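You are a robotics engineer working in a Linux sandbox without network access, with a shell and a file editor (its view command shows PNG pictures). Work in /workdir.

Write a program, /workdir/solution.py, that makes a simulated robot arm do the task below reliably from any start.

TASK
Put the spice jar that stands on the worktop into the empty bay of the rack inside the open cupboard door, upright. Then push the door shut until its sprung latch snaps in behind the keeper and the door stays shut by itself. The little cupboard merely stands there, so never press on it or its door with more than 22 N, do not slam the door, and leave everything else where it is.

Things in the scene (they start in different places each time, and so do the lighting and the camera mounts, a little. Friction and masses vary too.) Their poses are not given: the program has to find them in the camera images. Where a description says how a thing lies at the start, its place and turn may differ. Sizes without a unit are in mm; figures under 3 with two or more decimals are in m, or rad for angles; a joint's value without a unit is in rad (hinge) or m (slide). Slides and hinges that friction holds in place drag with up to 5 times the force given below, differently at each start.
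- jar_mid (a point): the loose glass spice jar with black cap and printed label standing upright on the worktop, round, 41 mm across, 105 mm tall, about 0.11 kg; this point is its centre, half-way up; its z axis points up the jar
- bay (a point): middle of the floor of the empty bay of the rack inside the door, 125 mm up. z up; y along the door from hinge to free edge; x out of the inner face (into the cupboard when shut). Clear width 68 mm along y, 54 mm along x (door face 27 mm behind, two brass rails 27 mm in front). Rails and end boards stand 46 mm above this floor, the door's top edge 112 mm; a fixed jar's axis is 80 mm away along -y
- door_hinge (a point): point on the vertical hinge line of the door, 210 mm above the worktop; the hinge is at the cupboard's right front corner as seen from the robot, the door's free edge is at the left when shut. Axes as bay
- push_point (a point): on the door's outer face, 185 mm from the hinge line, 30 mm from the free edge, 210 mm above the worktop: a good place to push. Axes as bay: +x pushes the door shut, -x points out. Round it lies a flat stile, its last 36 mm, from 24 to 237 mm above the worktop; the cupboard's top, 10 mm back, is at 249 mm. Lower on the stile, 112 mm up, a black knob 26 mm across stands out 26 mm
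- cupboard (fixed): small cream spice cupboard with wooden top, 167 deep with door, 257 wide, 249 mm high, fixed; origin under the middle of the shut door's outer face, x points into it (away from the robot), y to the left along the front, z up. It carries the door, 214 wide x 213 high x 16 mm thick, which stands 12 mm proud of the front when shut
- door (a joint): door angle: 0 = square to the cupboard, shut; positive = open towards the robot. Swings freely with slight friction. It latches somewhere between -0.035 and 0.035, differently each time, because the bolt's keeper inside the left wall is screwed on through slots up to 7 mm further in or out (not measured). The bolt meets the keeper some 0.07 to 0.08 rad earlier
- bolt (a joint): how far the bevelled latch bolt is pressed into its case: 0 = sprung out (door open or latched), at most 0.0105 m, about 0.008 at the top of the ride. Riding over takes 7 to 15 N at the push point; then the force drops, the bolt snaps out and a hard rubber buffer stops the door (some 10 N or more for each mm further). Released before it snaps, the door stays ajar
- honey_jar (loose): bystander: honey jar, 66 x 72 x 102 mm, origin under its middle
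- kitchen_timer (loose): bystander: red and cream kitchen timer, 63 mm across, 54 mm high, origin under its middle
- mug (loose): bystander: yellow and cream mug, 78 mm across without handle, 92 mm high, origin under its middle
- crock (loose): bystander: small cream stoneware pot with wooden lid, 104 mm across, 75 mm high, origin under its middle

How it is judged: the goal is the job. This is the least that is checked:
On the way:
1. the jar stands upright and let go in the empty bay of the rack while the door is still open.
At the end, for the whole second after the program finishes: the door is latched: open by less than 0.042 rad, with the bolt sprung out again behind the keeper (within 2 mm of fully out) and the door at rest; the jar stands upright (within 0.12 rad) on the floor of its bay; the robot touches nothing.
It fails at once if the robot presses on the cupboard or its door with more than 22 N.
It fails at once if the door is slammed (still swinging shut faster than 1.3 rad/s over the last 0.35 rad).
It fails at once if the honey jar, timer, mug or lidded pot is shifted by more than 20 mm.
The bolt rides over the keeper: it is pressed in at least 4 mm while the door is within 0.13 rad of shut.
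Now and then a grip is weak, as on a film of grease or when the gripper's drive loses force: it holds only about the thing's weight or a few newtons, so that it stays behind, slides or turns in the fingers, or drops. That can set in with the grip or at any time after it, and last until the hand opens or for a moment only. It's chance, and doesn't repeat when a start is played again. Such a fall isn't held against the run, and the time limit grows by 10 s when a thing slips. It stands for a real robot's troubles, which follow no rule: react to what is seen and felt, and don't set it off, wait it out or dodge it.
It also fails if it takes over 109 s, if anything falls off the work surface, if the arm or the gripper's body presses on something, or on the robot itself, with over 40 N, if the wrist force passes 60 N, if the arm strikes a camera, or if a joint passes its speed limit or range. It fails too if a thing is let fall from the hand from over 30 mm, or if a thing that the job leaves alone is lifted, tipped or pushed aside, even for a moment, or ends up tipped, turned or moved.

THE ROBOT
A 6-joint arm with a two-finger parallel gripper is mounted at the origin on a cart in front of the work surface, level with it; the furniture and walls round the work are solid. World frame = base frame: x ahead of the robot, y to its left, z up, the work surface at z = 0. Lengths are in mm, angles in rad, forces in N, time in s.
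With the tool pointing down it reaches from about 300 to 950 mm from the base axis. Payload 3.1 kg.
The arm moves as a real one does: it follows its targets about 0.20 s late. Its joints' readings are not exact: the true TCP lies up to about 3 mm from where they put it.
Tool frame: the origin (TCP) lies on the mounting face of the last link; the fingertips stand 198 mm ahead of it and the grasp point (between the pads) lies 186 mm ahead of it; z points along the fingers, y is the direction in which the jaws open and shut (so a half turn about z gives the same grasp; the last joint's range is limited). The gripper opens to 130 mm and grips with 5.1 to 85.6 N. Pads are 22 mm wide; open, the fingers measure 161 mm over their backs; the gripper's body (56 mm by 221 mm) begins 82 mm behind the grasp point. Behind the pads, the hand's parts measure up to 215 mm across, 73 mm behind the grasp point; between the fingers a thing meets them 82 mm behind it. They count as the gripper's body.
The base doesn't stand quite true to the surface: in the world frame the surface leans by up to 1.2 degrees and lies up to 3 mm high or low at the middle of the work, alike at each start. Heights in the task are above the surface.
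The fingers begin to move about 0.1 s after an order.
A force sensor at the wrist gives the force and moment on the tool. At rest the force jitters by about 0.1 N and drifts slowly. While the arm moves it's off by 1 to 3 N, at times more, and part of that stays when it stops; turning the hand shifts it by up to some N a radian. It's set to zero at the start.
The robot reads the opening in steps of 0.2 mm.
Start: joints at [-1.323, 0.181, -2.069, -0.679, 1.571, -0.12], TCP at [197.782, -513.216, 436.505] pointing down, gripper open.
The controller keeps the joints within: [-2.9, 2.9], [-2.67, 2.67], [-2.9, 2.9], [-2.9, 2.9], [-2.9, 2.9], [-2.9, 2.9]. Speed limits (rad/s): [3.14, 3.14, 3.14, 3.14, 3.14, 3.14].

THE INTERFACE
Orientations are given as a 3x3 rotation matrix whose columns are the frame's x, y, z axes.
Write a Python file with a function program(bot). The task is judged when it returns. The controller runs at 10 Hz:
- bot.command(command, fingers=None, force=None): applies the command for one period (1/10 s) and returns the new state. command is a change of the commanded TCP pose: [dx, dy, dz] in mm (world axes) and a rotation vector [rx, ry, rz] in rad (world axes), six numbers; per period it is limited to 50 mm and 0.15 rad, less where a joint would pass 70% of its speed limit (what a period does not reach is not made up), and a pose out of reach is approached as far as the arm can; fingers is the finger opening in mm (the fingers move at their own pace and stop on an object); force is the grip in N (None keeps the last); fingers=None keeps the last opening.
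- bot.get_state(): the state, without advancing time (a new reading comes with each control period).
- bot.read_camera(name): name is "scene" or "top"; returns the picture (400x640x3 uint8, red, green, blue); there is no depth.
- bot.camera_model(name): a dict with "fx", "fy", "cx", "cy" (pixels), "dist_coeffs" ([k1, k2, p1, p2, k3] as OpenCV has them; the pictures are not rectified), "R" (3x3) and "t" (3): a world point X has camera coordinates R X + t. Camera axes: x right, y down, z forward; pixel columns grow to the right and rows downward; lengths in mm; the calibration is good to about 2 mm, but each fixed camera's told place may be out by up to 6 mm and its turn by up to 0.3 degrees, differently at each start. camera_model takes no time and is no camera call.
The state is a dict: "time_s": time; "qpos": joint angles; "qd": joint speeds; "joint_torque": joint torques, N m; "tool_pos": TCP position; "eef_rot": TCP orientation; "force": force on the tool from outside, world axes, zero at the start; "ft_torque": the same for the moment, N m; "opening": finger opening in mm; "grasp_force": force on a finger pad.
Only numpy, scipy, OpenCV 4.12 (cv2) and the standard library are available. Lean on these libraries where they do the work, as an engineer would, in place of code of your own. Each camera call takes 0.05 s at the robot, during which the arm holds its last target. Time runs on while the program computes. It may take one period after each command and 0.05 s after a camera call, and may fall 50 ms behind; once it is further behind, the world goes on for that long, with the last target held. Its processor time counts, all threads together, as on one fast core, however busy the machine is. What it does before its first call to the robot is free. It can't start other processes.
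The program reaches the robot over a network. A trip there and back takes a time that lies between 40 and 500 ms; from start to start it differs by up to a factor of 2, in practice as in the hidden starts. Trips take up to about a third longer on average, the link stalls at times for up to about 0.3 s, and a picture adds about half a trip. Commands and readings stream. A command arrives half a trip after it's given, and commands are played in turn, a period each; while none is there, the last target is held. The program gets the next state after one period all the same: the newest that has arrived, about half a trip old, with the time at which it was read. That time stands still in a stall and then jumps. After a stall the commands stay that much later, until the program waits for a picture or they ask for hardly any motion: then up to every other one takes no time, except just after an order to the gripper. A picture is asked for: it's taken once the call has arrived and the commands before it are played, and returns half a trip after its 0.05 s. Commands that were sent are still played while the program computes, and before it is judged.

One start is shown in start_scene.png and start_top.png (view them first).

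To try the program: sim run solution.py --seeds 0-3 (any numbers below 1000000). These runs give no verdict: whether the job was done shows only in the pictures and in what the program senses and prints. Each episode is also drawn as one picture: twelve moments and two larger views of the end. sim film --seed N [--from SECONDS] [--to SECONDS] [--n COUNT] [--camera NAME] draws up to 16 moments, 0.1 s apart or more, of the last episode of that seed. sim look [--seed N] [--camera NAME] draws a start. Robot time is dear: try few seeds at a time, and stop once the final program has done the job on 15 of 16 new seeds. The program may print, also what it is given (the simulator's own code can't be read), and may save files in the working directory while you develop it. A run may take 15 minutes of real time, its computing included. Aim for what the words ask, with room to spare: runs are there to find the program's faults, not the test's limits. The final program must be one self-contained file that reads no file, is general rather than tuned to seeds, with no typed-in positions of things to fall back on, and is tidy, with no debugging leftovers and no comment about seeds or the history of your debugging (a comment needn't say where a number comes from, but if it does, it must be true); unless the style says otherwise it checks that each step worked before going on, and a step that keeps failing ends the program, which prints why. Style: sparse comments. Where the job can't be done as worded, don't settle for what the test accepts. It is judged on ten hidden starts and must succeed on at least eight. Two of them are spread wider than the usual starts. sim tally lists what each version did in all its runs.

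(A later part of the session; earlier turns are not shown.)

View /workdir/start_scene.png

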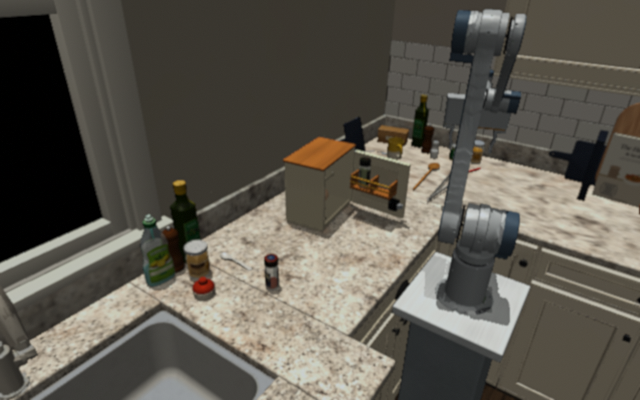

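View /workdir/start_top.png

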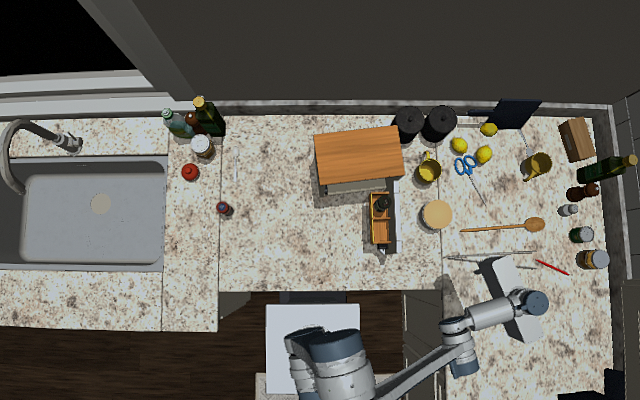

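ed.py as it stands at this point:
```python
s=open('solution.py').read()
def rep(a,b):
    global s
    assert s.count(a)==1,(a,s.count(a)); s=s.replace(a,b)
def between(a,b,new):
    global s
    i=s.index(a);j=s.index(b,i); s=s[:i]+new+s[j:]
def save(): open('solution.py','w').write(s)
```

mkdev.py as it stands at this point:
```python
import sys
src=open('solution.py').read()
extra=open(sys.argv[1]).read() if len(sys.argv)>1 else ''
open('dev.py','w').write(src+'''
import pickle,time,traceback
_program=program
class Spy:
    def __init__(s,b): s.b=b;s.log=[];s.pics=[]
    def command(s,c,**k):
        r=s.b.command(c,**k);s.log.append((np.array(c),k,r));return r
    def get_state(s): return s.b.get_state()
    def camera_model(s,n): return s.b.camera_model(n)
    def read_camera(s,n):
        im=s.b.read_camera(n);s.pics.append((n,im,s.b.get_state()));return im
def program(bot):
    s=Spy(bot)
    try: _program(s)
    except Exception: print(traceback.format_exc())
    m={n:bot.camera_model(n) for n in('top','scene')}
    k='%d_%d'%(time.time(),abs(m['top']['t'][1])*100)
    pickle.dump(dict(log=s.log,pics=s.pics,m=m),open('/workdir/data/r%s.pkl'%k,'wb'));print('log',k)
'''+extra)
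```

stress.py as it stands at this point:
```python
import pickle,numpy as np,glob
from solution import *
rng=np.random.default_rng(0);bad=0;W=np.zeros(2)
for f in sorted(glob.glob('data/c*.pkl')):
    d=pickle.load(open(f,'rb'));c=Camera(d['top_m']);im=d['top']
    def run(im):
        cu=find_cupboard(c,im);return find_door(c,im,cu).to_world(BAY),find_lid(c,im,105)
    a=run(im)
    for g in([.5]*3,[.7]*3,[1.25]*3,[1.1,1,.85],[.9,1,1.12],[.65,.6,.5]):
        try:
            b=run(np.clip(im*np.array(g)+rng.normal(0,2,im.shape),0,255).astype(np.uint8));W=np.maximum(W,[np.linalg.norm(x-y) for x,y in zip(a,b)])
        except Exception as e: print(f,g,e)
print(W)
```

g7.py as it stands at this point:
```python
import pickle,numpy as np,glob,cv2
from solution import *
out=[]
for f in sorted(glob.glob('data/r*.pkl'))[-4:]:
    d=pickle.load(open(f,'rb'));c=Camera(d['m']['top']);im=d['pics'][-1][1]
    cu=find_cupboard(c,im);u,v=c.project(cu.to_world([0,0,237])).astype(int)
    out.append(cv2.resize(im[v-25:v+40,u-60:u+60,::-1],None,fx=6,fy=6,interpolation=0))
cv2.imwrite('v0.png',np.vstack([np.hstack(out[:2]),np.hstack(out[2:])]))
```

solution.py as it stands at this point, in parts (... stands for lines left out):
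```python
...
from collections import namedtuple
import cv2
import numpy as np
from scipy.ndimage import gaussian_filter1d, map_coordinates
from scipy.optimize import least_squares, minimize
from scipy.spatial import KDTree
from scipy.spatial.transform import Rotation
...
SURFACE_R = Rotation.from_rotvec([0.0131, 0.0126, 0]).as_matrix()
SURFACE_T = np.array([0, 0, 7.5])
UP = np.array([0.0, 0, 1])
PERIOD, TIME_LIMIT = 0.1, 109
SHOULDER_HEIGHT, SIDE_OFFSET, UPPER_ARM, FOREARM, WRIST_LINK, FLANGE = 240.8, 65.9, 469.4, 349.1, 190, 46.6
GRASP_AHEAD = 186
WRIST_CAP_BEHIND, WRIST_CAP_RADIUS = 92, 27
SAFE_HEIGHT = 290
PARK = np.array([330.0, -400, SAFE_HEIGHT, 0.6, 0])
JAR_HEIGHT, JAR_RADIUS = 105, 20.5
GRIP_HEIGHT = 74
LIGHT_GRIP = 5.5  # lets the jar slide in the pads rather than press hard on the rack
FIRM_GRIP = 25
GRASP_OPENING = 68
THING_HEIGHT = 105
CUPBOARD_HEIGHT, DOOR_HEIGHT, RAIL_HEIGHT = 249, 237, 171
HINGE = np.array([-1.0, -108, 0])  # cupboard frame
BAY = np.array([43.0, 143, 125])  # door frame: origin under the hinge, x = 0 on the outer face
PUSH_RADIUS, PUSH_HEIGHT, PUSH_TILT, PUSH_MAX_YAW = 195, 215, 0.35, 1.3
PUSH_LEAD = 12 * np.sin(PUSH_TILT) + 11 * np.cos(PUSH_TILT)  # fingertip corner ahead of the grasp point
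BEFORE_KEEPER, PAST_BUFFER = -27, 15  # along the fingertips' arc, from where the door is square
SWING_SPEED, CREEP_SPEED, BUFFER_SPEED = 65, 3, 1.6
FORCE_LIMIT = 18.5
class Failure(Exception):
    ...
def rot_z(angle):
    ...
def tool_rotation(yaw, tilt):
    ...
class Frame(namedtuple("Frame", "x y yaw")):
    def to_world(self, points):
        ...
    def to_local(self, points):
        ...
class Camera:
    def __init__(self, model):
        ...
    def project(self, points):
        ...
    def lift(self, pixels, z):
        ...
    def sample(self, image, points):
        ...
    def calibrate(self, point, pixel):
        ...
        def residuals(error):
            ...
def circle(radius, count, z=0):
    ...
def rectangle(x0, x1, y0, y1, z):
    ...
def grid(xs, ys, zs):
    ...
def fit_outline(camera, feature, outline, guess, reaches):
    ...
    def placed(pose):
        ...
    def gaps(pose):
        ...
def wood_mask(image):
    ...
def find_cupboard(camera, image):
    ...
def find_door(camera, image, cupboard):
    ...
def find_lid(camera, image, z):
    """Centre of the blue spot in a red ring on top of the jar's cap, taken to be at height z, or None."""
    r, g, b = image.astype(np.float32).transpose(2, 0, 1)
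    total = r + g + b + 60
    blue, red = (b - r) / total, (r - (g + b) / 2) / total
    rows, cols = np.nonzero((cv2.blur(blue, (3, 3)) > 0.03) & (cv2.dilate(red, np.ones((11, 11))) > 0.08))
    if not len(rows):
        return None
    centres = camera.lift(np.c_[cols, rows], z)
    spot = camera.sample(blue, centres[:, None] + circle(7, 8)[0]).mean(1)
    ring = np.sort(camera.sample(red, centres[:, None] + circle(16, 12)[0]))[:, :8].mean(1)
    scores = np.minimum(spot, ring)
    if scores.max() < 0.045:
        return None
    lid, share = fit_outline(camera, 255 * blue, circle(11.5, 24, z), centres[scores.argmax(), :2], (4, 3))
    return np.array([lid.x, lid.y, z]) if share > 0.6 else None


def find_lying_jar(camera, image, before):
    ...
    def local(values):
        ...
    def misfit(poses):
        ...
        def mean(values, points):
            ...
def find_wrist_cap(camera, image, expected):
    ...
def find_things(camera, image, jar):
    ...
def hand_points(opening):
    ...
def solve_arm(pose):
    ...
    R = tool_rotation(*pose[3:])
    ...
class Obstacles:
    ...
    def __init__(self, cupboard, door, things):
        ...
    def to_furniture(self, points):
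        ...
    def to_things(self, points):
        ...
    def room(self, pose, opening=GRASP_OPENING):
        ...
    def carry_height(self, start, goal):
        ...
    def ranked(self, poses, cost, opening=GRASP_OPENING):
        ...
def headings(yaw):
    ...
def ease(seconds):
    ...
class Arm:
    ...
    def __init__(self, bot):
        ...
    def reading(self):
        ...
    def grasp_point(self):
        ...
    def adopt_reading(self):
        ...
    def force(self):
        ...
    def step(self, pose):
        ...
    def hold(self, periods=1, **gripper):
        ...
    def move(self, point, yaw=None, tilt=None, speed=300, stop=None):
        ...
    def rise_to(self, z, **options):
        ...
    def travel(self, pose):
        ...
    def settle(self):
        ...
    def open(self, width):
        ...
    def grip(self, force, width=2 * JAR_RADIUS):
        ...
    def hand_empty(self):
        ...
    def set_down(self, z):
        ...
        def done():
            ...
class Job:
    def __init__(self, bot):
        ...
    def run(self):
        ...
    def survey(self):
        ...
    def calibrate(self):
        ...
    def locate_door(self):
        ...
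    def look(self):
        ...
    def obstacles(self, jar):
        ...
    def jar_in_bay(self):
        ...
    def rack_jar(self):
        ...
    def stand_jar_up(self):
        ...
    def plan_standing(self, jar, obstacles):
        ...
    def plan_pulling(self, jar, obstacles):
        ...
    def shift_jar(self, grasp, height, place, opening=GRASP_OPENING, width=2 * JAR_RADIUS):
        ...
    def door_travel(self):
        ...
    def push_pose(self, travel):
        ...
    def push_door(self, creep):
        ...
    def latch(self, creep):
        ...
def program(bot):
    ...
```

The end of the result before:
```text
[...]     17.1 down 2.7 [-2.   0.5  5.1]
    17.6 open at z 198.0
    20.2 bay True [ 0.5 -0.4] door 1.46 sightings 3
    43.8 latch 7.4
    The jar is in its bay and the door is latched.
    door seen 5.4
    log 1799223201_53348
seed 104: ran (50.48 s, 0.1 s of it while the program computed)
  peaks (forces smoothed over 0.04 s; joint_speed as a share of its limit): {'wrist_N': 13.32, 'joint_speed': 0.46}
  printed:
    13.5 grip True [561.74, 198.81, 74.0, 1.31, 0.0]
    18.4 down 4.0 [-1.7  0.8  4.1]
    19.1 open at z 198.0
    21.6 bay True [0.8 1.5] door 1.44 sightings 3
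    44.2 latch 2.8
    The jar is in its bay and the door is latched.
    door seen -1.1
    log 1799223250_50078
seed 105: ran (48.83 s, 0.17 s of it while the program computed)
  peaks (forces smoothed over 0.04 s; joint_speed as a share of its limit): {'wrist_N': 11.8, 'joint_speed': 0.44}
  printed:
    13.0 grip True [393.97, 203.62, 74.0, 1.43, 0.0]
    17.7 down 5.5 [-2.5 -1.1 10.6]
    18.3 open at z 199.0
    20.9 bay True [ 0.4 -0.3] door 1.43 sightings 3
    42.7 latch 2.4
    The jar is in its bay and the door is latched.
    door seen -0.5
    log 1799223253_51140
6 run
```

```bash
cd /workdir; python3 - <<'E'
from ed import *
rep('''    r, g, b = image.astype(np.float32).transpose(2, 0, 1)
''','''    worktop = np.percentile(image[::4, ::4], 80, axis=(0, 1))
    r, g, b = (image * (190 / worktop)).astype(np.float32).transpose(2, 0, 1)
''')
save()
E
python3 stress.py; python3 - <<'E'
import pickle,numpy as np,glob,cv2
import solution as S
out=[]
src=open('solution.py').read().replace("    if scores.max() < 0.045:","    far=np.linalg.norm(centres-centres[scores.argmax()],axis=1)>30;L.append((scores.max(),scores[far].max()))\n    if scores.max() < 0.045:")
G={'L':[]};exec(src,G)
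for f in sorted(glob.glob('data/c*.pkl')):
    d=pickle.load(open(f,'rb'));G['find_lid'](S.Camera(d['top_m']),d['top'],105)
for f in sorted(glob.glob('data/r*.pkl'))[-12:]:
    d=pickle.load(open(f,'rb'));T=[p[1] for p in d['pics'] if p[0]=='top']
    for im in (T[0],T[-2]): G['find_lid'](S.Camera(d['m']['top']),im,105)
    df=cv2.absdiff(T[0],T[-1])[80:300,150:480]
    out.append(cv2.resize(cv2.addWeighted(T[0][80:300,150:480,::-1].copy(),.25,df,3,0),None,fx=1.4,fy=1.4))
L=np.array(G['L']);print(np.sort(L[:,0]).round(3)[:8],L[:,1].max())
cv2.imwrite('v0.png',np.vstack([np.hstack(out[i:i+3]) for i in range(0,12,3)]))
E
```

View /workdir/v0.png

```bash
cd /workdir; cat solution.py | sed -n 1,420p
```

```text
[0.51215501 0.4501157 ]
[0.022 0.105 0.107 0.115 0.119 0.121 0.122 0.123] 0.031706714857155614
```

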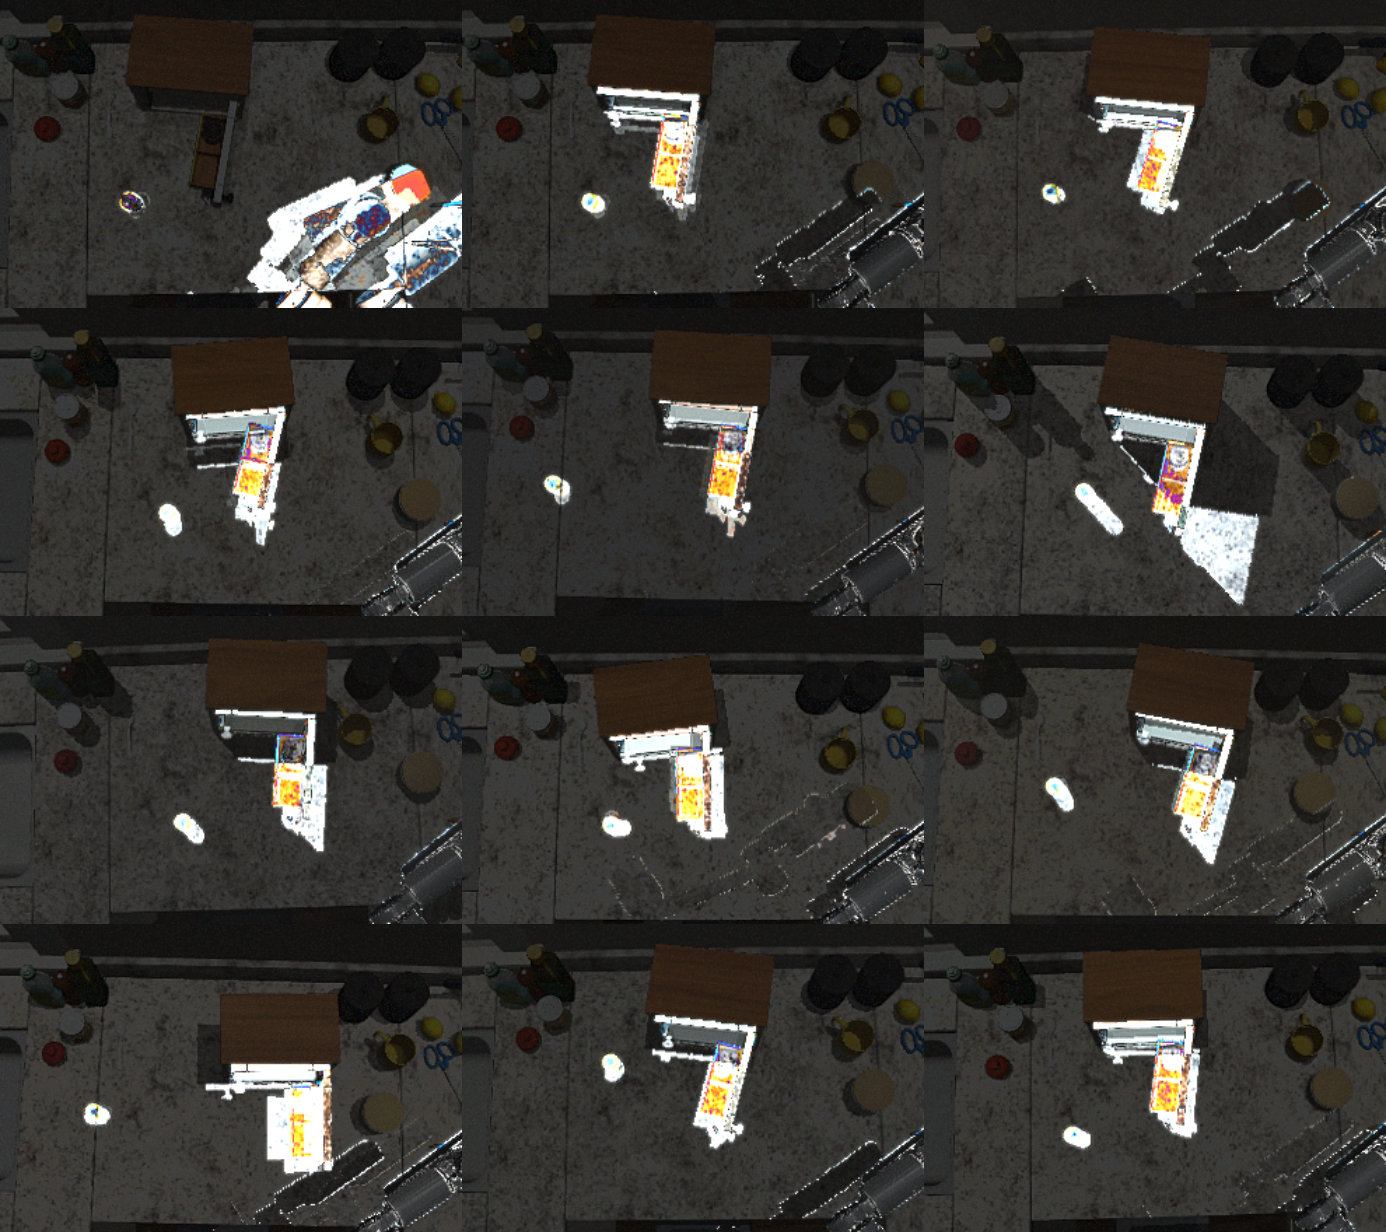

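```text
"""Put the spice jar into the door rack, then push the cupboard door shut until it latches.

Lengths are in mm, in the worktop's frame: the base frame with the worktop's lean taken out.
"""
from collections import namedtuple

import cv2
import numpy as np
from scipy.ndimage import gaussian_filter1d, map_coordinates
from scipy.optimize import least_squares, minimize
from scipy.spatial import KDTree
from scipy.spatial.transform import Rotation

cv2.setNumThreads(1)

# Lean and height of the worktop in the base frame, measured by touching it.
SURFACE_R = Rotation.from_rotvec([0.0131, 0.0126, 0]).as_matrix()
SURFACE_T = np.array([0, 0, 7.5])
UP = np.array([0.0, 0, 1])

PERIOD, TIME_LIMIT = 0.1, 109
SHOULDER_HEIGHT, SIDE_OFFSET, UPPER_ARM, FOREARM, WRIST_LINK, FLANGE = 240.8, 65.9, 469.4, 349.1, 190, 46.6
GRASP_AHEAD = 186
WRIST_CAP_BEHIND, WRIST_CAP_RADIUS = 92, 27
SAFE_HEIGHT = 290
PARK = np.array([330.0, -400, SAFE_HEIGHT, 0.6, 0])

JAR_HEIGHT, JAR_RADIUS = 105, 20.5
GRIP_HEIGHT = 74
LIGHT_GRIP = 5.5  # lets the jar slide in the pads rather than press hard on the rack
FIRM_GRIP = 25
GRASP_OPENING = 68

THING_HEIGHT = 105
CUPBOARD_HEIGHT, DOOR_HEIGHT, RAIL_HEIGHT = 249, 237, 171
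HINGE = np.array([-1.0, -108, 0])  # cupboard frame
BAY = np.array([43.0, 143, 125])  # door frame: origin under the hinge, x = 0 on the outer face
PUSH_RADIUS, PUSH_HEIGHT, PUSH_TILT, PUSH_MAX_YAW = 195, 215, 0.35, 1.3
PUSH_LEAD = 12 * np.sin(PUSH_TILT) + 11 * np.cos(PUSH_TILT)  # fingertip corner ahead of the grasp point
BEFORE_KEEPER, PAST_BUFFER = -27, 15  # along the fingertips' arc, from where the door is square
SWING_SPEED, CREEP_SPEED, BUFFER_SPEED = 65, 3, 1.6
FORCE_LIMIT = 18.5


class Failure(Exception):
    """A step went wrong in a way that the program cannot mend."""


def rot_z(angle):
    c, s = np.cos(angle), np.sin(angle)
    return np.array([[c, -s, 0], [s, c, 0], [0, 0, 1]])


def tool_rotation(yaw, tilt):
    """Jaws level; the fingers point down, leaning by tilt towards the heading yaw."""
    return Rotation.from_euler("ZY", [yaw, -tilt]).as_matrix() @ np.diag([1.0, -1, -1])


class Frame(namedtuple("Frame", "x y yaw")):
    def to_world(self, points):
        return np.asarray(points) @ rot_z(self.yaw).T + [self.x, self.y, 0]

    def to_local(self, points):
        return (np.asarray(points) - [self.x, self.y, 0]) @ rot_z(self.yaw)


# ---------------------------------------------------------------- vision

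class Camera:
    def __init__(self, model):
        self.K = np.array([[model["fx"], 0, model["cx"]], [0, model["fy"], model["cy"]], [0, 0, 1]])
        self.dist = np.array(model["dist_coeffs"], float)
        R, t = np.array(model["R"]), np.array(model["t"])
        self.R = self.told_R = R @ SURFACE_R
        self.centre = self.told_centre = (-R.T @ t - SURFACE_T) @ SURFACE_R
        self.sightings = []

    def project(self, points):
        local = (np.asarray(points) - self.centre) @ self.R.T
        flat = local[..., :2] / local[..., 2:]
        r2 = (flat ** 2).sum(-1, keepdims=True)
        return flat * (1 + self.dist[0] * r2) * np.diag(self.K)[:2] + self.K[:2, 2]

    def lift(self, pixels, z):
        """The points at height z that are seen at these pixels."""
        flat = cv2.undistortPoints(np.asarray(pixels, float).reshape(-1, 1, 2), self.K, self.dist)[:, 0]
        rays = np.c_[flat, np.ones(len(flat))] @ self.R
        return self.centre + rays * ((z - self.centre[2]) / rays[:, 2])[:, None]

    def sample(self, image, points):
        pixels = self.project(points)
        return map_coordinates(image, [pixels[..., 1], pixels[..., 0]], output=float, order=1, mode="nearest")

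    def calibrate(self, point, pixel):
        """Refit the camera's pose to all the known points sighted so far."""
        self.sightings.append((point, pixel))
        points, pixels = map(np.array, zip(*self.sightings))

        def residuals(error):
            self.centre = self.told_centre + 3 * error[:3]
            self.R = Rotation.from_rotvec(0.0026 * error[3:]).as_matrix() @ self.told_R
            return np.r_[(self.project(points) - pixels).ravel() / 0.25, error]

        residuals(least_squares(residuals, np.zeros(6)).x)


def circle(radius, count, z=0):
    """An outline: points, and their outward normals."""
    angles = np.arange(count) * 2 * np.pi / count
    normals = np.c_[np.cos(angles), np.sin(angles), np.zeros(count)]
    return normals * radius + z * UP, normals


def rectangle(x0, x1, y0, y1, z):
    xs, ys = np.arange(x0 + 3, x1 - 2, 3.0), np.arange(y0 + 3, y1 - 2, 3.0)
    rows = [(x, y, z, n, 0, 0) for x, n in ((x0, -1), (x1, 1)) for y in ys]
    rows += [(x, y, z, 0, n, 0) for y, n in ((y0, -1), (y1, 1)) for x in xs]
    return np.hsplit(np.array(rows), 2)


def grid(xs, ys, zs):
    return np.stack(np.meshgrid(xs, ys, zs), -1).reshape(-1, 3).astype(float)


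def fit_outline(camera, feature, outline, guess, reaches):
    """Fit a level outline to where feature drops outwards. Gives its Frame and the share that fits.

    A guess without a yaw keeps the outline from turning.
    """
    def placed(pose):
        frame = Frame(*pose[:2], pose[2] if len(pose) > 2 else 0.0)
        return frame, frame.to_world(outline[0]), outline[1] @ rot_z(frame.yaw).T

    def gaps(pose):
        _, points, normals = placed(pose)
        return ((points - edges) * normals).sum(1)[clear]

    pose = np.array(guess, float)
    for reach in reaches:
        _, points, normals = placed(pose)
        steps = np.arange(-reach - 3, reach + 3.1, 0.5)
        profiles = camera.sample(feature, points[:, None] + normals[:, None] * steps[:, None])
        drops = -2 * gaussian_filter1d(profiles, 3, order=1)[:, 6:-6]
        edges = points + normals * steps[6:-6][drops.argmax(1), None]
        clear = drops.max(1) > 2.5
        if clear.sum() < 6:
            return placed(pose)[0], 0.0
        pose = least_squares(gaps, pose, loss="cauchy", x_scale="jac", xtol=1e-5, ftol=1e-4).x
    return placed(pose)[0], np.sum(np.abs(gaps(pose)) < 2) / len(clear)


def wood_mask(image):
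    return cv2.inRange(cv2.cvtColor(image, cv2.COLOR_RGB2HSV), (8, 110, 55), (19, 255, 255))


def find_cupboard(camera, image):
    mask = cv2.morphologyEx(wood_mask(image), cv2.MORPH_OPEN, np.ones((5, 5)))
    contours = cv2.findContours(mask, cv2.RETR_EXTERNAL, cv2.CHAIN_APPROX_SIMPLE)[0]
    boxes = [cv2.minAreaRect(camera.lift(c, CUPBOARD_HEIGHT)[:, :2].astype(np.float32)) for c in contours]
    boxes.sort(key=lambda box: abs(max(box[1]) - 257) + abs(min(box[1]) - 157))
    warmth = image[..., 0].astype(float) - image[..., 2]
    top = rectangle(10, 167, -128.5, 128.5, CUPBOARD_HEIGHT)
    for centre, (width, height), degrees in boxes[:3]:
        yaw = np.radians((degrees + 90 * (width > height) + 90) % 180 - 90)
        origin = Frame(*centre, yaw).to_world([-88.5, 0, 0])
        cupboard, share = fit_outline(camera, warmth, top, [*origin[:2], yaw], (10, 4))
        if share > 0.5:
            return cupboard
    raise Failure("the cupboard is not to be seen")


def find_door(camera, image, cupboard):
    """The door's frame, from its top edge. The rack's wood tells roughly where to look if it is open."""
    hinge = cupboard.to_world(HINGE)
    wood = wood_mask(image)
    probes = grid(np.arange(-10, 110, 4), np.arange(10, 200, 4), [160])
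    in_rack = (np.abs(probes[:, :2] - [47, 102]) < [28, 78]).all(1)
    rough = max(cupboard.yaw + np.arange(0.5, 2.6, 0.02), key=lambda yaw: np.where(in_rack, 1, -1)
                @ camera.sample(wood, Frame(*hinge[:2], yaw).to_world(probes)))
    edge = rectangle(0, 16, 1, 215, DOOR_HEIGHT)
    outer_edge = [part[edge[1][:, 0] <= 0] for part in edge]
    guesses = [(edge, rough + turn) for turn in (-0.03, 0.02, -0.08, 0.07)]
    guesses += [(outer_edge, cupboard.yaw + angle) for angle in np.arange(0, 0.5, 0.06)]
    for outline, yaw in guesses:
        door, share = fit_outline(camera, image[..., 2], outline, [*hinge[:2], yaw], (8, 5, 3))
        if share > 0.65 and np.hypot(door.x - hinge[0], door.y - hinge[1]) < 5:
            return door
    raise Failure("the door is not to be seen")


def find_lid(camera, image, z):
    """Centre of the blue spot in a red ring on top of the jar's cap, taken to be at height z, or None."""
    worktop = np.percentile(image[::4, ::4], 80, axis=(0, 1))
    r, g, b = (image * (190 / worktop)).astype(np.float32).transpose(2, 0, 1)
    total = r + g + b + 60
    blue, red = (b - r) / total, (r - (g + b) / 2) / total
    rows, cols = np.nonzero((cv2.blur(blue, (3, 3)) > 0.03) & (cv2.dilate(red, np.ones((11, 11))) > 0.08))
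    if not len(rows):
        return None
    centres = camera.lift(np.c_[cols, rows], z)
    spot = camera.sample(blue, centres[:, None] + circle(7, 8)[0]).mean(1)
    ring = np.sort(camera.sample(red, centres[:, None] + circle(16, 12)[0]))[:, :8].mean(1)
    scores = np.minimum(spot, ring)
    if scores.max() < 0.045:
        return None
    lid, share = fit_outline(camera, 255 * blue, circle(11.5, 24, z), centres[scores.argmax(), :2], (4, 3))
    return np.array([lid.x, lid.y, z]) if share > 0.6 else None


def find_lying_jar(camera, image, before):
    """Frame at the middle of the fallen jar, x from cap to foot, or None. before shows the same scene earlier."""
    new, old = (cv2.cvtColor(picture, cv2.COLOR_RGB2GRAY).astype(np.float32) for picture in (image, before))

    def local(values):
        return cv2.GaussianBlur(values, (0, 0), 1.3)

    # A shadow keeps the worktop's speckles; the jar hides them.
    a, b = (np.log(grey + 20) - local(np.log(grey + 20)) for grey in (new, old))
    match = local(a * b) / np.sqrt(local(a * a) * local(b * b) + 1e-8)
    changed = np.clip(local(np.abs(new - old)) / 12 - 0.3, 0, 1)
    hidden = changed * np.clip(1.2 - 1.5 * match, 0, 1)
    black = np.clip((0.55 - new / np.percentile(old, 75)) / 0.2, 0, 1) * changed

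    body = grid(np.linspace(-48, 48, 13), np.linspace(-16, 16, 5), [JAR_RADIUS])
    cap = grid([-48, -42, -36], np.linspace(-14, 14, 5), [JAR_RADIUS])
    around = rectangle(-61, 61, -29, 29, JAR_RADIUS)[0][::3]
    beside_cap = np.r_[grid([-60, -20], [-12, 0, 12], [JAR_RADIUS]), grid([-48, -38], [-28, 28], [JAR_RADIUS])]

    def misfit(poses):
        x, y, yaw = np.atleast_2d(poses).T
        turns = Rotation.from_euler("z", yaw[:, None]).as_matrix().transpose(0, 2, 1)

        def mean(values, points):
            return camera.sample(values, points @ turns + np.c_[x, y, 0 * x][:, None]).mean(1)

        return (0.6 * mean(hidden, around) - mean(hidden, body)
                + 0.3 * mean(black, beside_cap) - 0.6 * mean(black, cap))

    blobs = cv2.blur(black, (5, 5))
    rows, cols = np.nonzero((blobs > 0.5) & (blobs + 1e-3 > cv2.dilate(blobs, np.ones((5, 5)))))
    if not len(rows):
        return None
    caps = camera.lift(np.c_[cols, rows][::1 + len(rows) // 60], JAR_RADIUS)
    poses = np.array([[x + 42 * np.cos(yaw), y + 42 * np.sin(yaw), yaw]
                      for x, y, _ in caps for yaw in np.arange(-np.pi, np.pi, 0.13)])
    start = poses[misfit(poses).argmin()]
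    best = minimize(lambda pose: misfit(pose)[0], start, method="Nelder-Mead",
                    options={"initial_simplex": np.vstack([start, start + np.diag([4, 4, 0.1])]),
                             "xatol": 0.1, "fatol": 1e-3})
    return Frame(*best.x) if best.fun < -0.75 else None


def find_wrist_cap(camera, image, expected):
    """Pixel at the centre of the round blue cap on the wrist, or None."""
    around = expected + circle(8, 12)[0]
    colour = [np.median(camera.sample(image[..., i], around)) for i in range(3)]
    likeness = -np.minimum(np.linalg.norm(image - colour, axis=2), 50)
    cap, share = fit_outline(camera, likeness, circle(WRIST_CAP_RADIUS, 48, expected[2]), expected[:2], (13, 5, 3))
    return camera.project([cap.x, cap.y, expected[2]]) if share > 0.6 else None


def find_things(camera, image, jar):
    """Points on whatever is strongly coloured, the jar apart."""
    mask = cv2.inRange(cv2.cvtColor(image, cv2.COLOR_RGB2HSV), (0, 110, 25), (180, 255, 255))
    rows, cols = np.nonzero(cv2.morphologyEx(mask, cv2.MORPH_OPEN, np.ones((3, 3)))[::2, ::2])
    points = camera.lift(2 * np.c_[cols, rows], THING_HEIGHT / 2)
    return points[KDTree(jar[:, :2]).query(points[:, :2])[0] > JAR_RADIUS + 15]


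# ---------------------------------------------------------------- clearance

def hand_points(opening):
    """Points on the fingers and on the gripper's body, in tool axes from the grasp point."""
    back = opening / 2 + 15.5
    return np.r_[grid([-11, 11], [-back, back], [12, -15, -45]),
                 grid([-28, 28], np.linspace(-111, 111, 9), [-73, -125, -180])]


def solve_arm(pose):
    """Joint angles for a pose, and points along the link that carries the hand."""
    R = tool_rotation(*pose[3:])
    wrist = pose[:3] - (GRASP_AHEAD + FLANGE) * R[:, 2]
    q1 = np.arctan2(wrist[1], wrist[0]) - np.arcsin(min(SIDE_OFFSET / np.hypot(*wrist[:2]), 1))
    outwards, across, _ = rot_z(q1).T
    along = np.cross(R[:, 2], across)
    along /= np.linalg.norm(along) + 1e-9
    joint4 = wrist - WRIST_LINK * along
    out, up = joint4 @ outwards, joint4[2] - SHOULDER_HEIGHT
    bend = np.arccos(np.clip((out ** 2 + up ** 2 - UPPER_ARM ** 2 - FOREARM ** 2) / (2 * UPPER_ARM * FOREARM), -1, 1))
    q2 = np.arctan2(out, up) - np.arctan2(FOREARM * np.sin(bend), UPPER_ARM + FOREARM * np.cos(bend))
    q4 = np.arctan2(along @ outwards, along[2]) - q2 - bend
    q6 = np.arctan2(-R[:, 0] @ np.cross(along, R[:, 2]), R[:, 0] @ along)
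    q6 += 2 * np.pi * np.round((q1 - pose[3] - q6) / (2 * np.pi))
    joints = np.array([q1, q2, -bend, q4, np.arccos(-R[:, 2] @ across), q6])
    return joints, np.r_[np.linspace(wrist, joint4, 5), [joint4 - 70 * across]]


class Obstacles:
    """Cupboard, door and coloured things on the worktop, each taken as solid from its top down."""

    def __init__(self, cupboard, door, things):
        self.boxes = [(cupboard, (10, -129), (167, 129), CUPBOARD_HEIGHT),
                      (door, (0, 0), (16, 215), DOOR_HEIGHT),
                      (door, (16, 22), (76, 184), RAIL_HEIGHT),
                      (door, (22, 42), (64, 84), 235),
                      (door, (-26, 184), (48, 228), 135)]
        self.things = KDTree(things[:, :2])

    def to_furniture(self, points):
        gaps = []
        for frame, low, high, top in self.boxes:
            local = frame.to_local(points)
            outside = np.c_[np.maximum(low - local[:, :2], local[:, :2] - high), local[:, 2] - top]
            gaps.append(np.linalg.norm(np.maximum(outside, 0), axis=1).min())
        return min(gaps)

    def to_things(self, points):
        return np.hypot(self.things.query(points[:, :2])[0], np.maximum(points[:, 2] - THING_HEIGHT, 0)).min()

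    def room(self, pose, opening=GRASP_OPENING):
        """A score for the room round the hand in this pose; -inf where it cannot go."""
        joints, link = solve_arm(pose)
        if (np.abs(joints).max() > 2.72 or joints[2] > -0.5 or joints[4] < 0.42
                or link[:, 2].min() < 100 or np.hypot(*link[:, :2].T).min() < 200):
            return -np.inf
        hand = pose[:3] + hand_points(opening) @ tool_rotation(*pose[3:]).T
        gap = min(self.to_furniture(hand), self.to_furniture(link) - 45)
        return min(gap, 30) + min(self.to_things(hand), 40) if gap > 6 else -np.inf

    def carry_height(self, start, goal):
        """The lowest height at which hand and jar can go from one pose to the other, or None."""
        poses = np.linspace(start, goal, 12)
        for poses[:, 2] in (130, 190, 260, 330):
            if self.to_furniture(poses[:, :3]) > 60 and all(self.room(pose) > 45 for pose in poses):
                return poses[0, 2]
        return None

    def ranked(self, poses, cost, opening=GRASP_OPENING):
        """The poses that will do, those with the most room for their cost first."""
        scores = np.array([self.room(pose, opening) - cost(pose) for pose in poses])
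        return [poses[i] for i in np.argsort(-scores) if np.isfinite(scores[i])]


def headings(yaw):
    """All the hand's yaws that give the same grasp."""
    return [yaw + half_turns * np.pi for half_turns in range(-2, 3) if abs(yaw + half_turns * np.pi) < 3.6]


# ---------------------------------------------------------------- motion

def ease(seconds):
    """Shares of a move, one for each period, that start and stop smoothly."""
    return (1 - np.cos(np.linspace(0, np.pi, int(seconds / PERIOD) + 3)[1:])) / 2


class Arm:
    """Moves the grasp point. A pose is [x, y, z, yaw, tilt]."""

    def __init__(self, bot):
        self.bot = bot
        self.state = bot.get_state()
        self.adopt_reading()

    def reading(self):
        R = SURFACE_R.T @ self.state["eef_rot"]
        return (self.state["tool_pos"] - SURFACE_T) @ SURFACE_R, R

    def grasp_point(self):
        tcp, R = self.reading()
        return tcp + GRASP_AHEAD * R[:, 2]

    def adopt_reading(self):
        self.tcp, self.R = self.reading()
        yaw = np.arctan2(self.R[0, 1], -self.R[1, 1])
        yaw += 2 * np.pi * np.round((self.state["qpos"][0] - self.state["qpos"][5] - yaw) / (2 * np.pi))
        self.pose = np.r_[self.grasp_point(), yaw, np.arctan2(self.R[2, 0], -self.R[2, 2])]

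    @property
    def force(self):
        return self.state["force"] @ SURFACE_R

    def step(self, pose):
        R = tool_rotation(*pose[3:])
        tcp = pose[:3] - GRASP_AHEAD * R[:, 2]
        turn = Rotation.from_matrix(R @ self.R.T).as_rotvec()
        self.state = self.bot.command(np.r_[SURFACE_R @ (tcp - self.tcp), SURFACE_R @ turn])
        self.pose, self.tcp, self.R = np.array(pose, float), tcp, R

    def hold(self, periods=1, **gripper):
        for _ in range(periods):
            self.state = self.bot.command(np.zeros(6), **gripper)

    def move(self, point, yaw=None, tilt=None, speed=300, stop=None):
        """Go there in a straight line at this mean speed. False if stop() cut the move short."""
        start = self.pose
        goal = np.r_[point, start[3] if yaw is None else yaw, start[4] if tilt is None else tilt]
        distance = np.linalg.norm(goal[:3] - start[:3])
        joints, links = map(np.array, zip(*map(solve_arm, np.linspace(start, goal, 9))))
        # Slow enough that the controller's limits per period cut nothing off.
        seconds = max(distance / speed, np.sqrt(distance / 300), np.linalg.norm(goal[3:] - start[3:]) / 0.85,
                      8 * np.linalg.norm(np.diff(links[:, 0], axis=0), axis=1).max() / 300,
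                      8 * np.abs(np.diff(joints, axis=0)).max() / 1.2)
        for share in ease(seconds):
            self.step(start + (goal - start) * share)
            if stop and stop():
                return False
        return True

    def rise_to(self, z, **options):
        return self.move(np.r_[self.pose[:2], z], **options)

    def travel(self, pose):
        """Go over everything to above this pose, with the hand upright on the way if the joints need it."""
        if self.pose[2] < SAFE_HEIGHT - 1:
            self.rise_to(SAFE_HEIGHT)
        goal = np.r_[pose[:2], SAFE_HEIGHT, pose[3:]]
        joints = np.array([solve_arm(between)[0] for between in np.linspace(self.pose, goal, 12)])
        if np.abs(joints).max() > 2.6 or joints[:, 4].min() < 0.6:
            self.move(self.pose[:3], tilt=0)
            self.move(goal[:3], goal[3])
```

```bash
cd /workdir; python3 - <<'E'
from ed import *
rep('''        for poses[:, 2] in (130, 190, 260, 330):
''','''        for height in (130, 190, 260, 330):
            poses[:, 2] = height
''')
rep("return poses[0, 2]","return height")
rep("It's".replace("It's","    def carry_height"),"    def carry_height")
save()
E
cat tele.txt drop.txt > x.txt; python3 mkdev.py x.txt; sim run dev.py --seeds 11,12,13,15 | grep -v drawn
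```

```text
seed 11: ran (90.57 s, 0.41 s of it while the program computed)
  peaks (forces smoothed over 0.04 s; joint_speed as a share of its limit): {'wrist_N': 12.27, 'joint_speed': 0.55}
  printed:
    drop at 9
    12.6 grip True [479.14, 162.55, 74.0, 1.37, 0.0]
    15.0 open at z 290.0
    16.9 bay False None door 1.53 sightings 3
    The jar is not in its bay yet; going for it again.
    23.9 grip True [568.53, 153.05, 22.5, -0.16, -0.0]
    28.1 down 3.0 [-0.6 -0.1  4.8]
    28.7 open at z 22.0
    35.2 grip True [486.17, 160.48, 22.5, -0.16, -0.5]
    40.9 down 3.3 [-1.   0.4  2. ]
    41.5 open at z 59.0
    47.5 bay False [172.9  39.5] door 1.53 sightings 3
    The jar is not in its bay yet; going for it again.
    54.9 grip True [479.23, 158.25, 74.0, 1.36, 0.0]
    59.8 down 3.1 [-0.8  0.9  5.7]
    60.3 open at z 198.0
    62.9 bay True [0.8 1.2] door 1.53 sightings 4
    84.4 latch -0.7
    The jar is in its bay and the door is latched.
    door seen -4.1
    log 1799223406_52841
seed 12: ran (87.28 s, 0.43 s of it while the program computed)
  peaks (forces smoothed over 0.04 s; joint_speed as a share of its limit): {'wrist_N': 12.67, 'joint_speed': 0.55}
  printed:
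    drop at 9
    13.9 grip True [423.98, 284.02, 74.0, 1.4, 0.0]
    16.5 open at z 290.0
    18.7 bay False None door 1.52 sightings 3
    The jar is not in its bay yet; going for it again.
    26.3 grip True [513.03, 266.06, 22.5, -0.2, -0.35]
    34.0 down 3.9 [-2.1 -1.1 10.6]
    34.8 open at z 59.0
    41.7 bay False [168.5  83.9] door 1.52 sightings 3
    The jar is not in its bay yet; going for it again.
    49.9 grip True [429.42, 277.77, 74.0, 1.4, 0.0]
    54.7 down 3.7 [-0.4  0.   2.7]
    55.3 open at z 198.0
    58.2 bay True [ 0.4 -0.2] door 1.52 sightings 4
    80.6 latch 0.9
    The jar is in its bay and the door is latched.
    door seen -1.0
    log 1799223405_51651
seed 13: ran (92.05 s, 0.43 s of it while the program computed)
  peaks (forces smoothed over 0.04 s; joint_speed as a share of its limit): {'wrist_N': 12.3, 'joint_speed': 0.51}
  printed:
    drop at 5
    12.3 grip True [542.49, 128.49, 74.0, 1.83, 0.0]
    14.2 open at z 290.0
    16.6 bay False None door 1.52 sightings 3
    The jar is not in its bay yet; going for it again.
    23.6 grip True [588.61, 150.35, 22.5, 0.34, 0.6]
    30.1 down 2.8 [0.1 0.7 3.8]
    30.6 open at z 22.0
    40.2 grip True [538.51, 121.91, 22.5, 1.08, 0.65]
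    45.4 down 4.8 [ 0.9  1.9 10. ]
    46.0 open at z 59.0
    50.6 bay False [201.1 -11. ] door 1.52 sightings 3
    The jar is not in its bay yet; going for it again.
    57.9 grip True [543.0, 125.2, 74.0, 1.83, 0.0]
    62.7 down 2.7 [ 0.8 -0.2  5.6]
    63.2 open at z 198.0
    65.6 bay True [ 0.2 -0.1] door 1.52 sightings 4
    86.1 latch -2.6
    The jar is in its bay and the door is latched.
    door seen -3.9
    log 1799223415_50191
seed 15: ran (83.64 s, 0.33 s of it while the program computed)
  peaks (forces smoothed over 0.04 s; joint_speed as a share of its limit): {'wrist_N': 13.42, 'joint_speed': 0.46}
  printed:
    drop at 11
    13.9 grip True [449.28, 244.01, 74.0, 1.22, 0.0]
    16.7 open at z 290.0
    18.6 bay False None door 1.39 sightings 3
    The jar is not in its bay yet; going for it again.
    26.9 grip True [501.64, 381.19, 22.5, 1.21, -0.65]
    32.6 down 4.5 [-0.8 -0.5  0.5]
    33.4 open at z 59.0
    37.6 bay False [233.  136.4] door 1.39 sightings 3
    The jar is not in its bay yet; going for it again.
    46.0 grip True [447.09, 247.11, 74.0, 1.22, 0.0]
    50.9 down 4.2 [-1.4 -0.7  2.5]
    51.6 open at z 198.0
    54.1 bay True [0.6 1.3] door 1.39 sightings 4
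    77.3 latch 5.5
    The jar is in its bay and the door is latched.
    door seen 1.2
    log 1799223420_51457
4 run
```

```bash
cd /workdir; sim run solution.py --seeds 200-207 | grep -v "printed"
```

```text
seed 200: ran (49.8 s)
  peaks (forces smoothed over 0.04 s; joint_speed as a share of its limit): {'wrist_N': 13.01, 'joint_speed': 0.46}
    The jar is in its bay and the door is latched.
seed 201: ran (64.53 s)
  peaks (forces smoothed over 0.04 s; joint_speed as a share of its limit): {'wrist_N': 13.4, 'joint_speed': 0.43}
    The jar is not in its bay yet; going for it again.
    The jar is in its bay and the door is latched.
seed 202: ran (48.99 s)
  peaks (forces smoothed over 0.04 s; joint_speed as a share of its limit): {'wrist_N': 13.63, 'joint_speed': 0.42}
    The jar is in its bay and the door is latched.
seed 203: ran (47.72 s)
  peaks (forces smoothed over 0.04 s; joint_speed as a share of its limit): {'wrist_N': 13.09, 'joint_speed': 0.45}
    The jar is in its bay and the door is latched.
seed 204: ran (45.69 s)
  peaks (forces smoothed over 0.04 s; joint_speed as a share of its limit): {'wrist_N': 11.52, 'joint_speed': 0.46}
    The jar is in its bay and the door is latched.
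seed 205: ran (46.98 s)
  peaks (forces smoothed over 0.04 s; joint_speed as a share of its limit): {'wrist_N': 11.73, 'joint_speed': 0.45}
    The jar is in its bay and the door is latched.
seed 206: ran (52.57 s)
  peaks (forces smoothed over 0.04 s; joint_speed as a share of its limit): {'wrist_N': 12.38, 'joint_speed': 0.43}
    The jar is in its bay and the door is latched.
seed 207: ran (52.03 s)
  peaks (forces smoothed over 0.04 s; joint_speed as a share of its limit): {'wrist_N': 12.99, 'joint_speed': 0.45}
    The jar is in its bay and the door is latched.
seed 200 drawn, picture: /workdir/pics/film_53_200.png
seed 201 drawn, picture: /workdir/pics/film_53_201.png
seed 202 drawn, picture: /workdir/pics/film_53_202.png
seed 203 drawn, picture: /workdir/pics/film_53_203.png
seed 204 drawn, picture: /workdir/pics/film_53_204.png
seed 205 drawn, picture: /workdir/pics/film_53_205.png
seed 206 drawn, picture: /workdir/pics/film_53_206.png
seed 207 drawn, picture: /workdir/pics/film_53_207.png
8 run
```

```bash
cd /workdir; sim run solution.py --seeds 208-215 | grep -v -e "printed" -e drawn; sim tally | tail -8; python3 - <<'E'
import cv2,glob,numpy as np
fs=[sorted(glob.glob(f'pics/film_*_{s}.png'))[-1] for s in range(200,216)]
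T=[]
for f in fs:
    im=cv2.imread(f);T.append(cv2.resize(im[770:960,140:470],None,fx=1.3,fy=1.3,interpolation=cv2.INTER_CUBIC))
cv2.imwrite('v0.png',np.vstack([np.hstack(T[i:i+4]) for i in range(0,16,4)]))
E
```

View /workdir/v0.png

View /workdir/pics/film_53_201.png

```text
seed 208: ran (51.41 s)
  peaks (forces smoothed over 0.04 s; joint_speed as a share of its limit): {'wrist_N': 11.32, 'joint_speed': 0.44}
    The jar is in its bay and the door is latched.
seed 209: ran (50.19 s)
  peaks (forces smoothed over 0.04 s; joint_speed as a share of its limit): {'wrist_N': 12.98, 'joint_speed': 0.45}
    The jar is in its bay and the door is latched.
seed 210: ran (48.36 s)
  peaks (forces smoothed over 0.04 s; joint_speed as a share of its limit): {'wrist_N': 12.2, 'joint_speed': 0.43}
    The jar is in its bay and the door is latched.
seed 211: ran (49.56 s)
  peaks (forces smoothed over 0.04 s; joint_speed as a share of its limit): {'wrist_N': 11.18, 'joint_speed': 0.42}
    The jar is in its bay and the door is latched.
seed 212: ran (47.06 s)
  peaks (forces smoothed over 0.04 s; joint_speed as a share of its limit): {'wrist_N': 12.62, 'joint_speed': 0.42}
    The jar is in its bay and the door is latched.
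seed 213: ran (49.66 s)
  peaks (forces smoothed over 0.04 s; joint_speed as a share of its limit): {'wrist_N': 12.47, 'joint_speed': 0.43}
    The jar is in its bay and the door is latched.
seed 214: ran (51.34 s)
  peaks (forces smoothed over 0.04 s; joint_speed as a share of its limit): {'wrist_N': 13.92, 'joint_speed': 0.41}
    The jar is in its bay and the door is latched.
seed 215: ran (48.85 s)
  peaks (forces smoothed over 0.04 s; joint_speed as a share of its limit): {'wrist_N': 12.55, 'joint_speed': 0.41}
    The jar is in its bay and the door is latched.
8 run
version 6, dev.py: 4 runs, on seeds 1-4; peak wrist force 14 N, highest fall 0 mm, largest shift of a thing to be left alone 0 mm
version 7, dev.py: 4 runs, on seeds 5-8; peak wrist force 4 N, highest fall 184 mm, largest shift of a thing to be left alone 0 mm
version 8, dev.py: 3 runs, on seeds 5-7; peak wrist force 12 N, highest fall 154 mm, largest shift of a thing to be left alone 0 mm
version 9, dev.py: 4 runs, on seeds 6-7,9-10; peak wrist force 14 N, highest fall 138 mm, largest shift of a thing to be left alone 0 mm
version 10, dev.py: 1 runs, on seeds 11; peak wrist force 13 N, highest fall 0 mm, largest shift of a thing to be left alone 0 mm
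version 11, dev.py: 6 runs, on seeds 100-105; peak wrist force 13 N, highest fall 0 mm, largest shift of a thing to be left alone 0 mm
version 12, dev.py: 4 runs, on seeds 11-13,15; peak wrist force 13 N, highest fall 153 mm, largest shift of a thing to be left alone 0 mm
version 13, solution.py as it stands: 16 runs, on seeds 200-215; peak wrist force 14 N, highest fall 5 mm, largest shift of a thing to be left alone 0 mm
```

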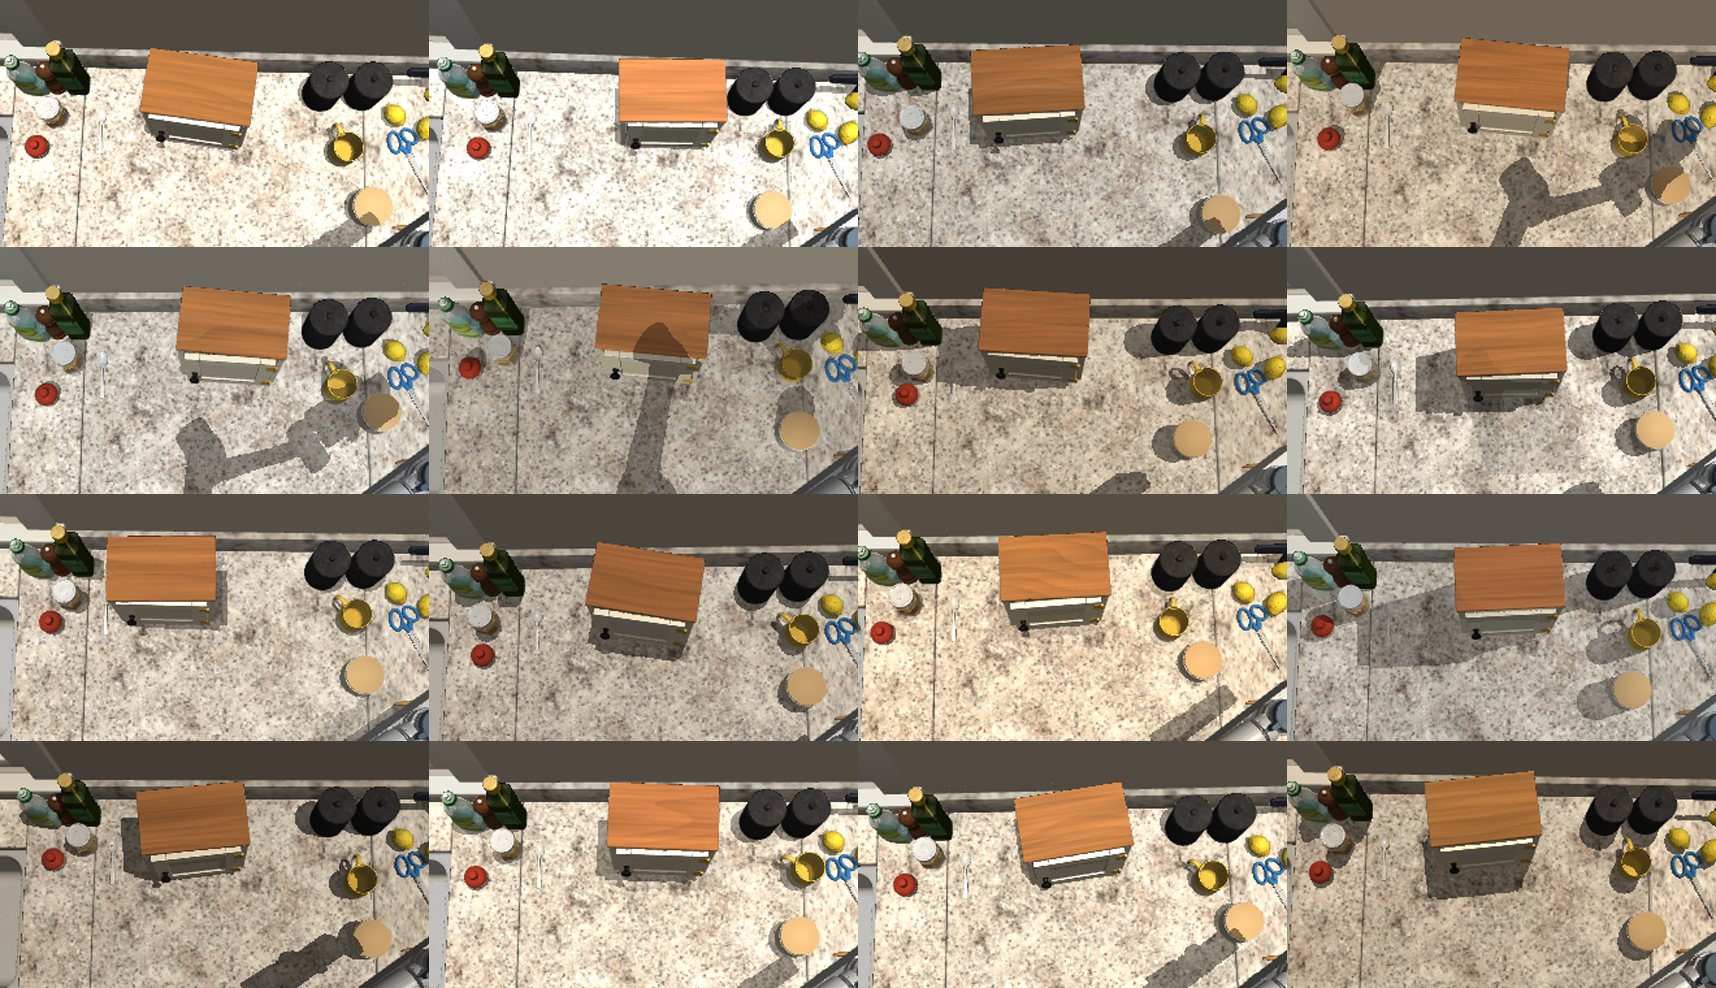

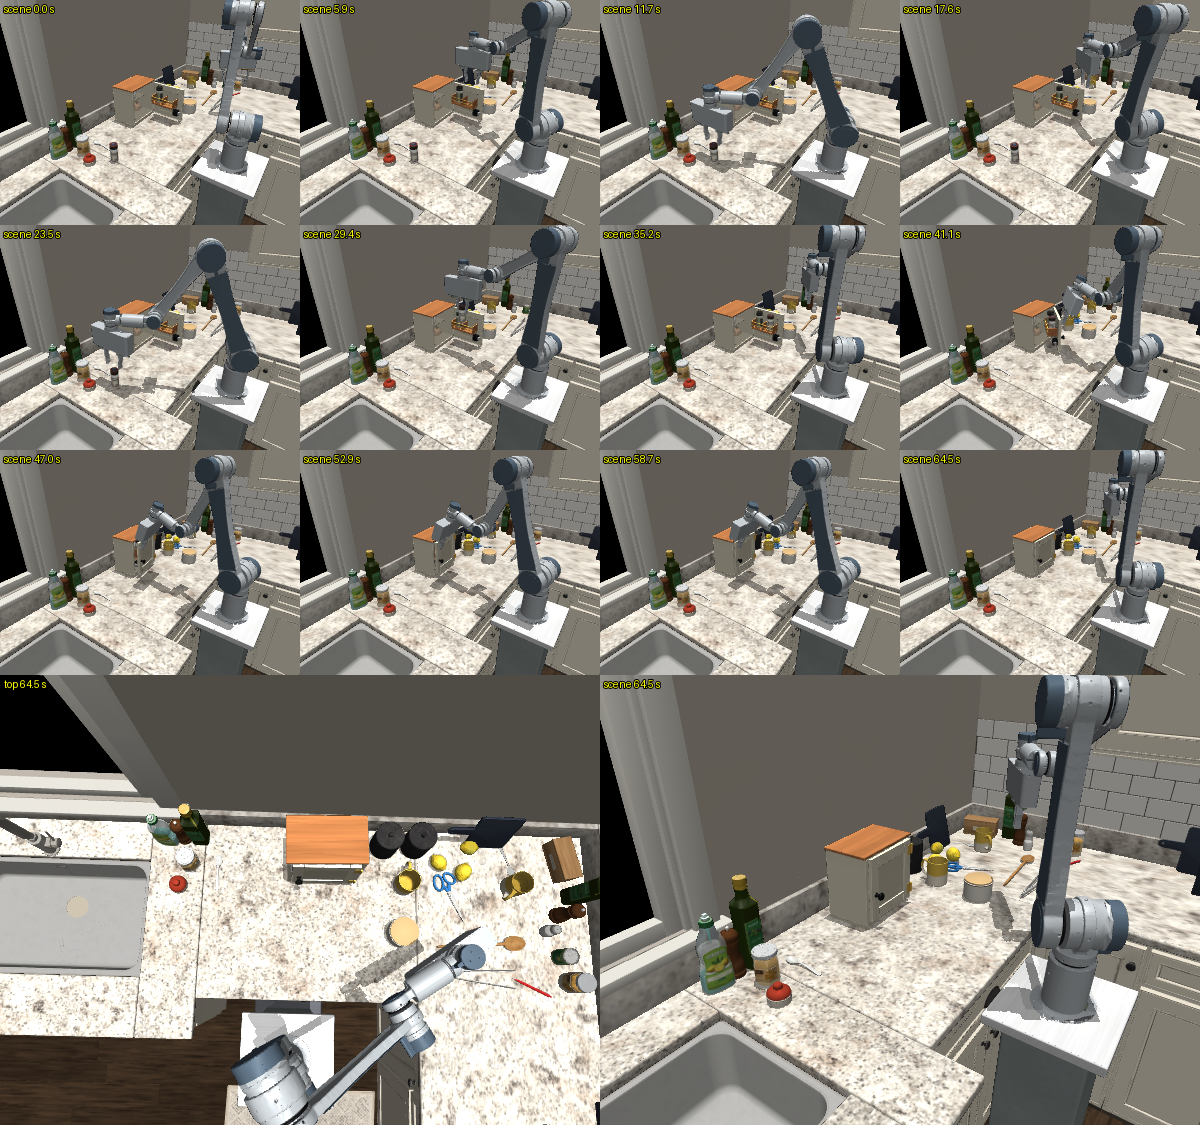

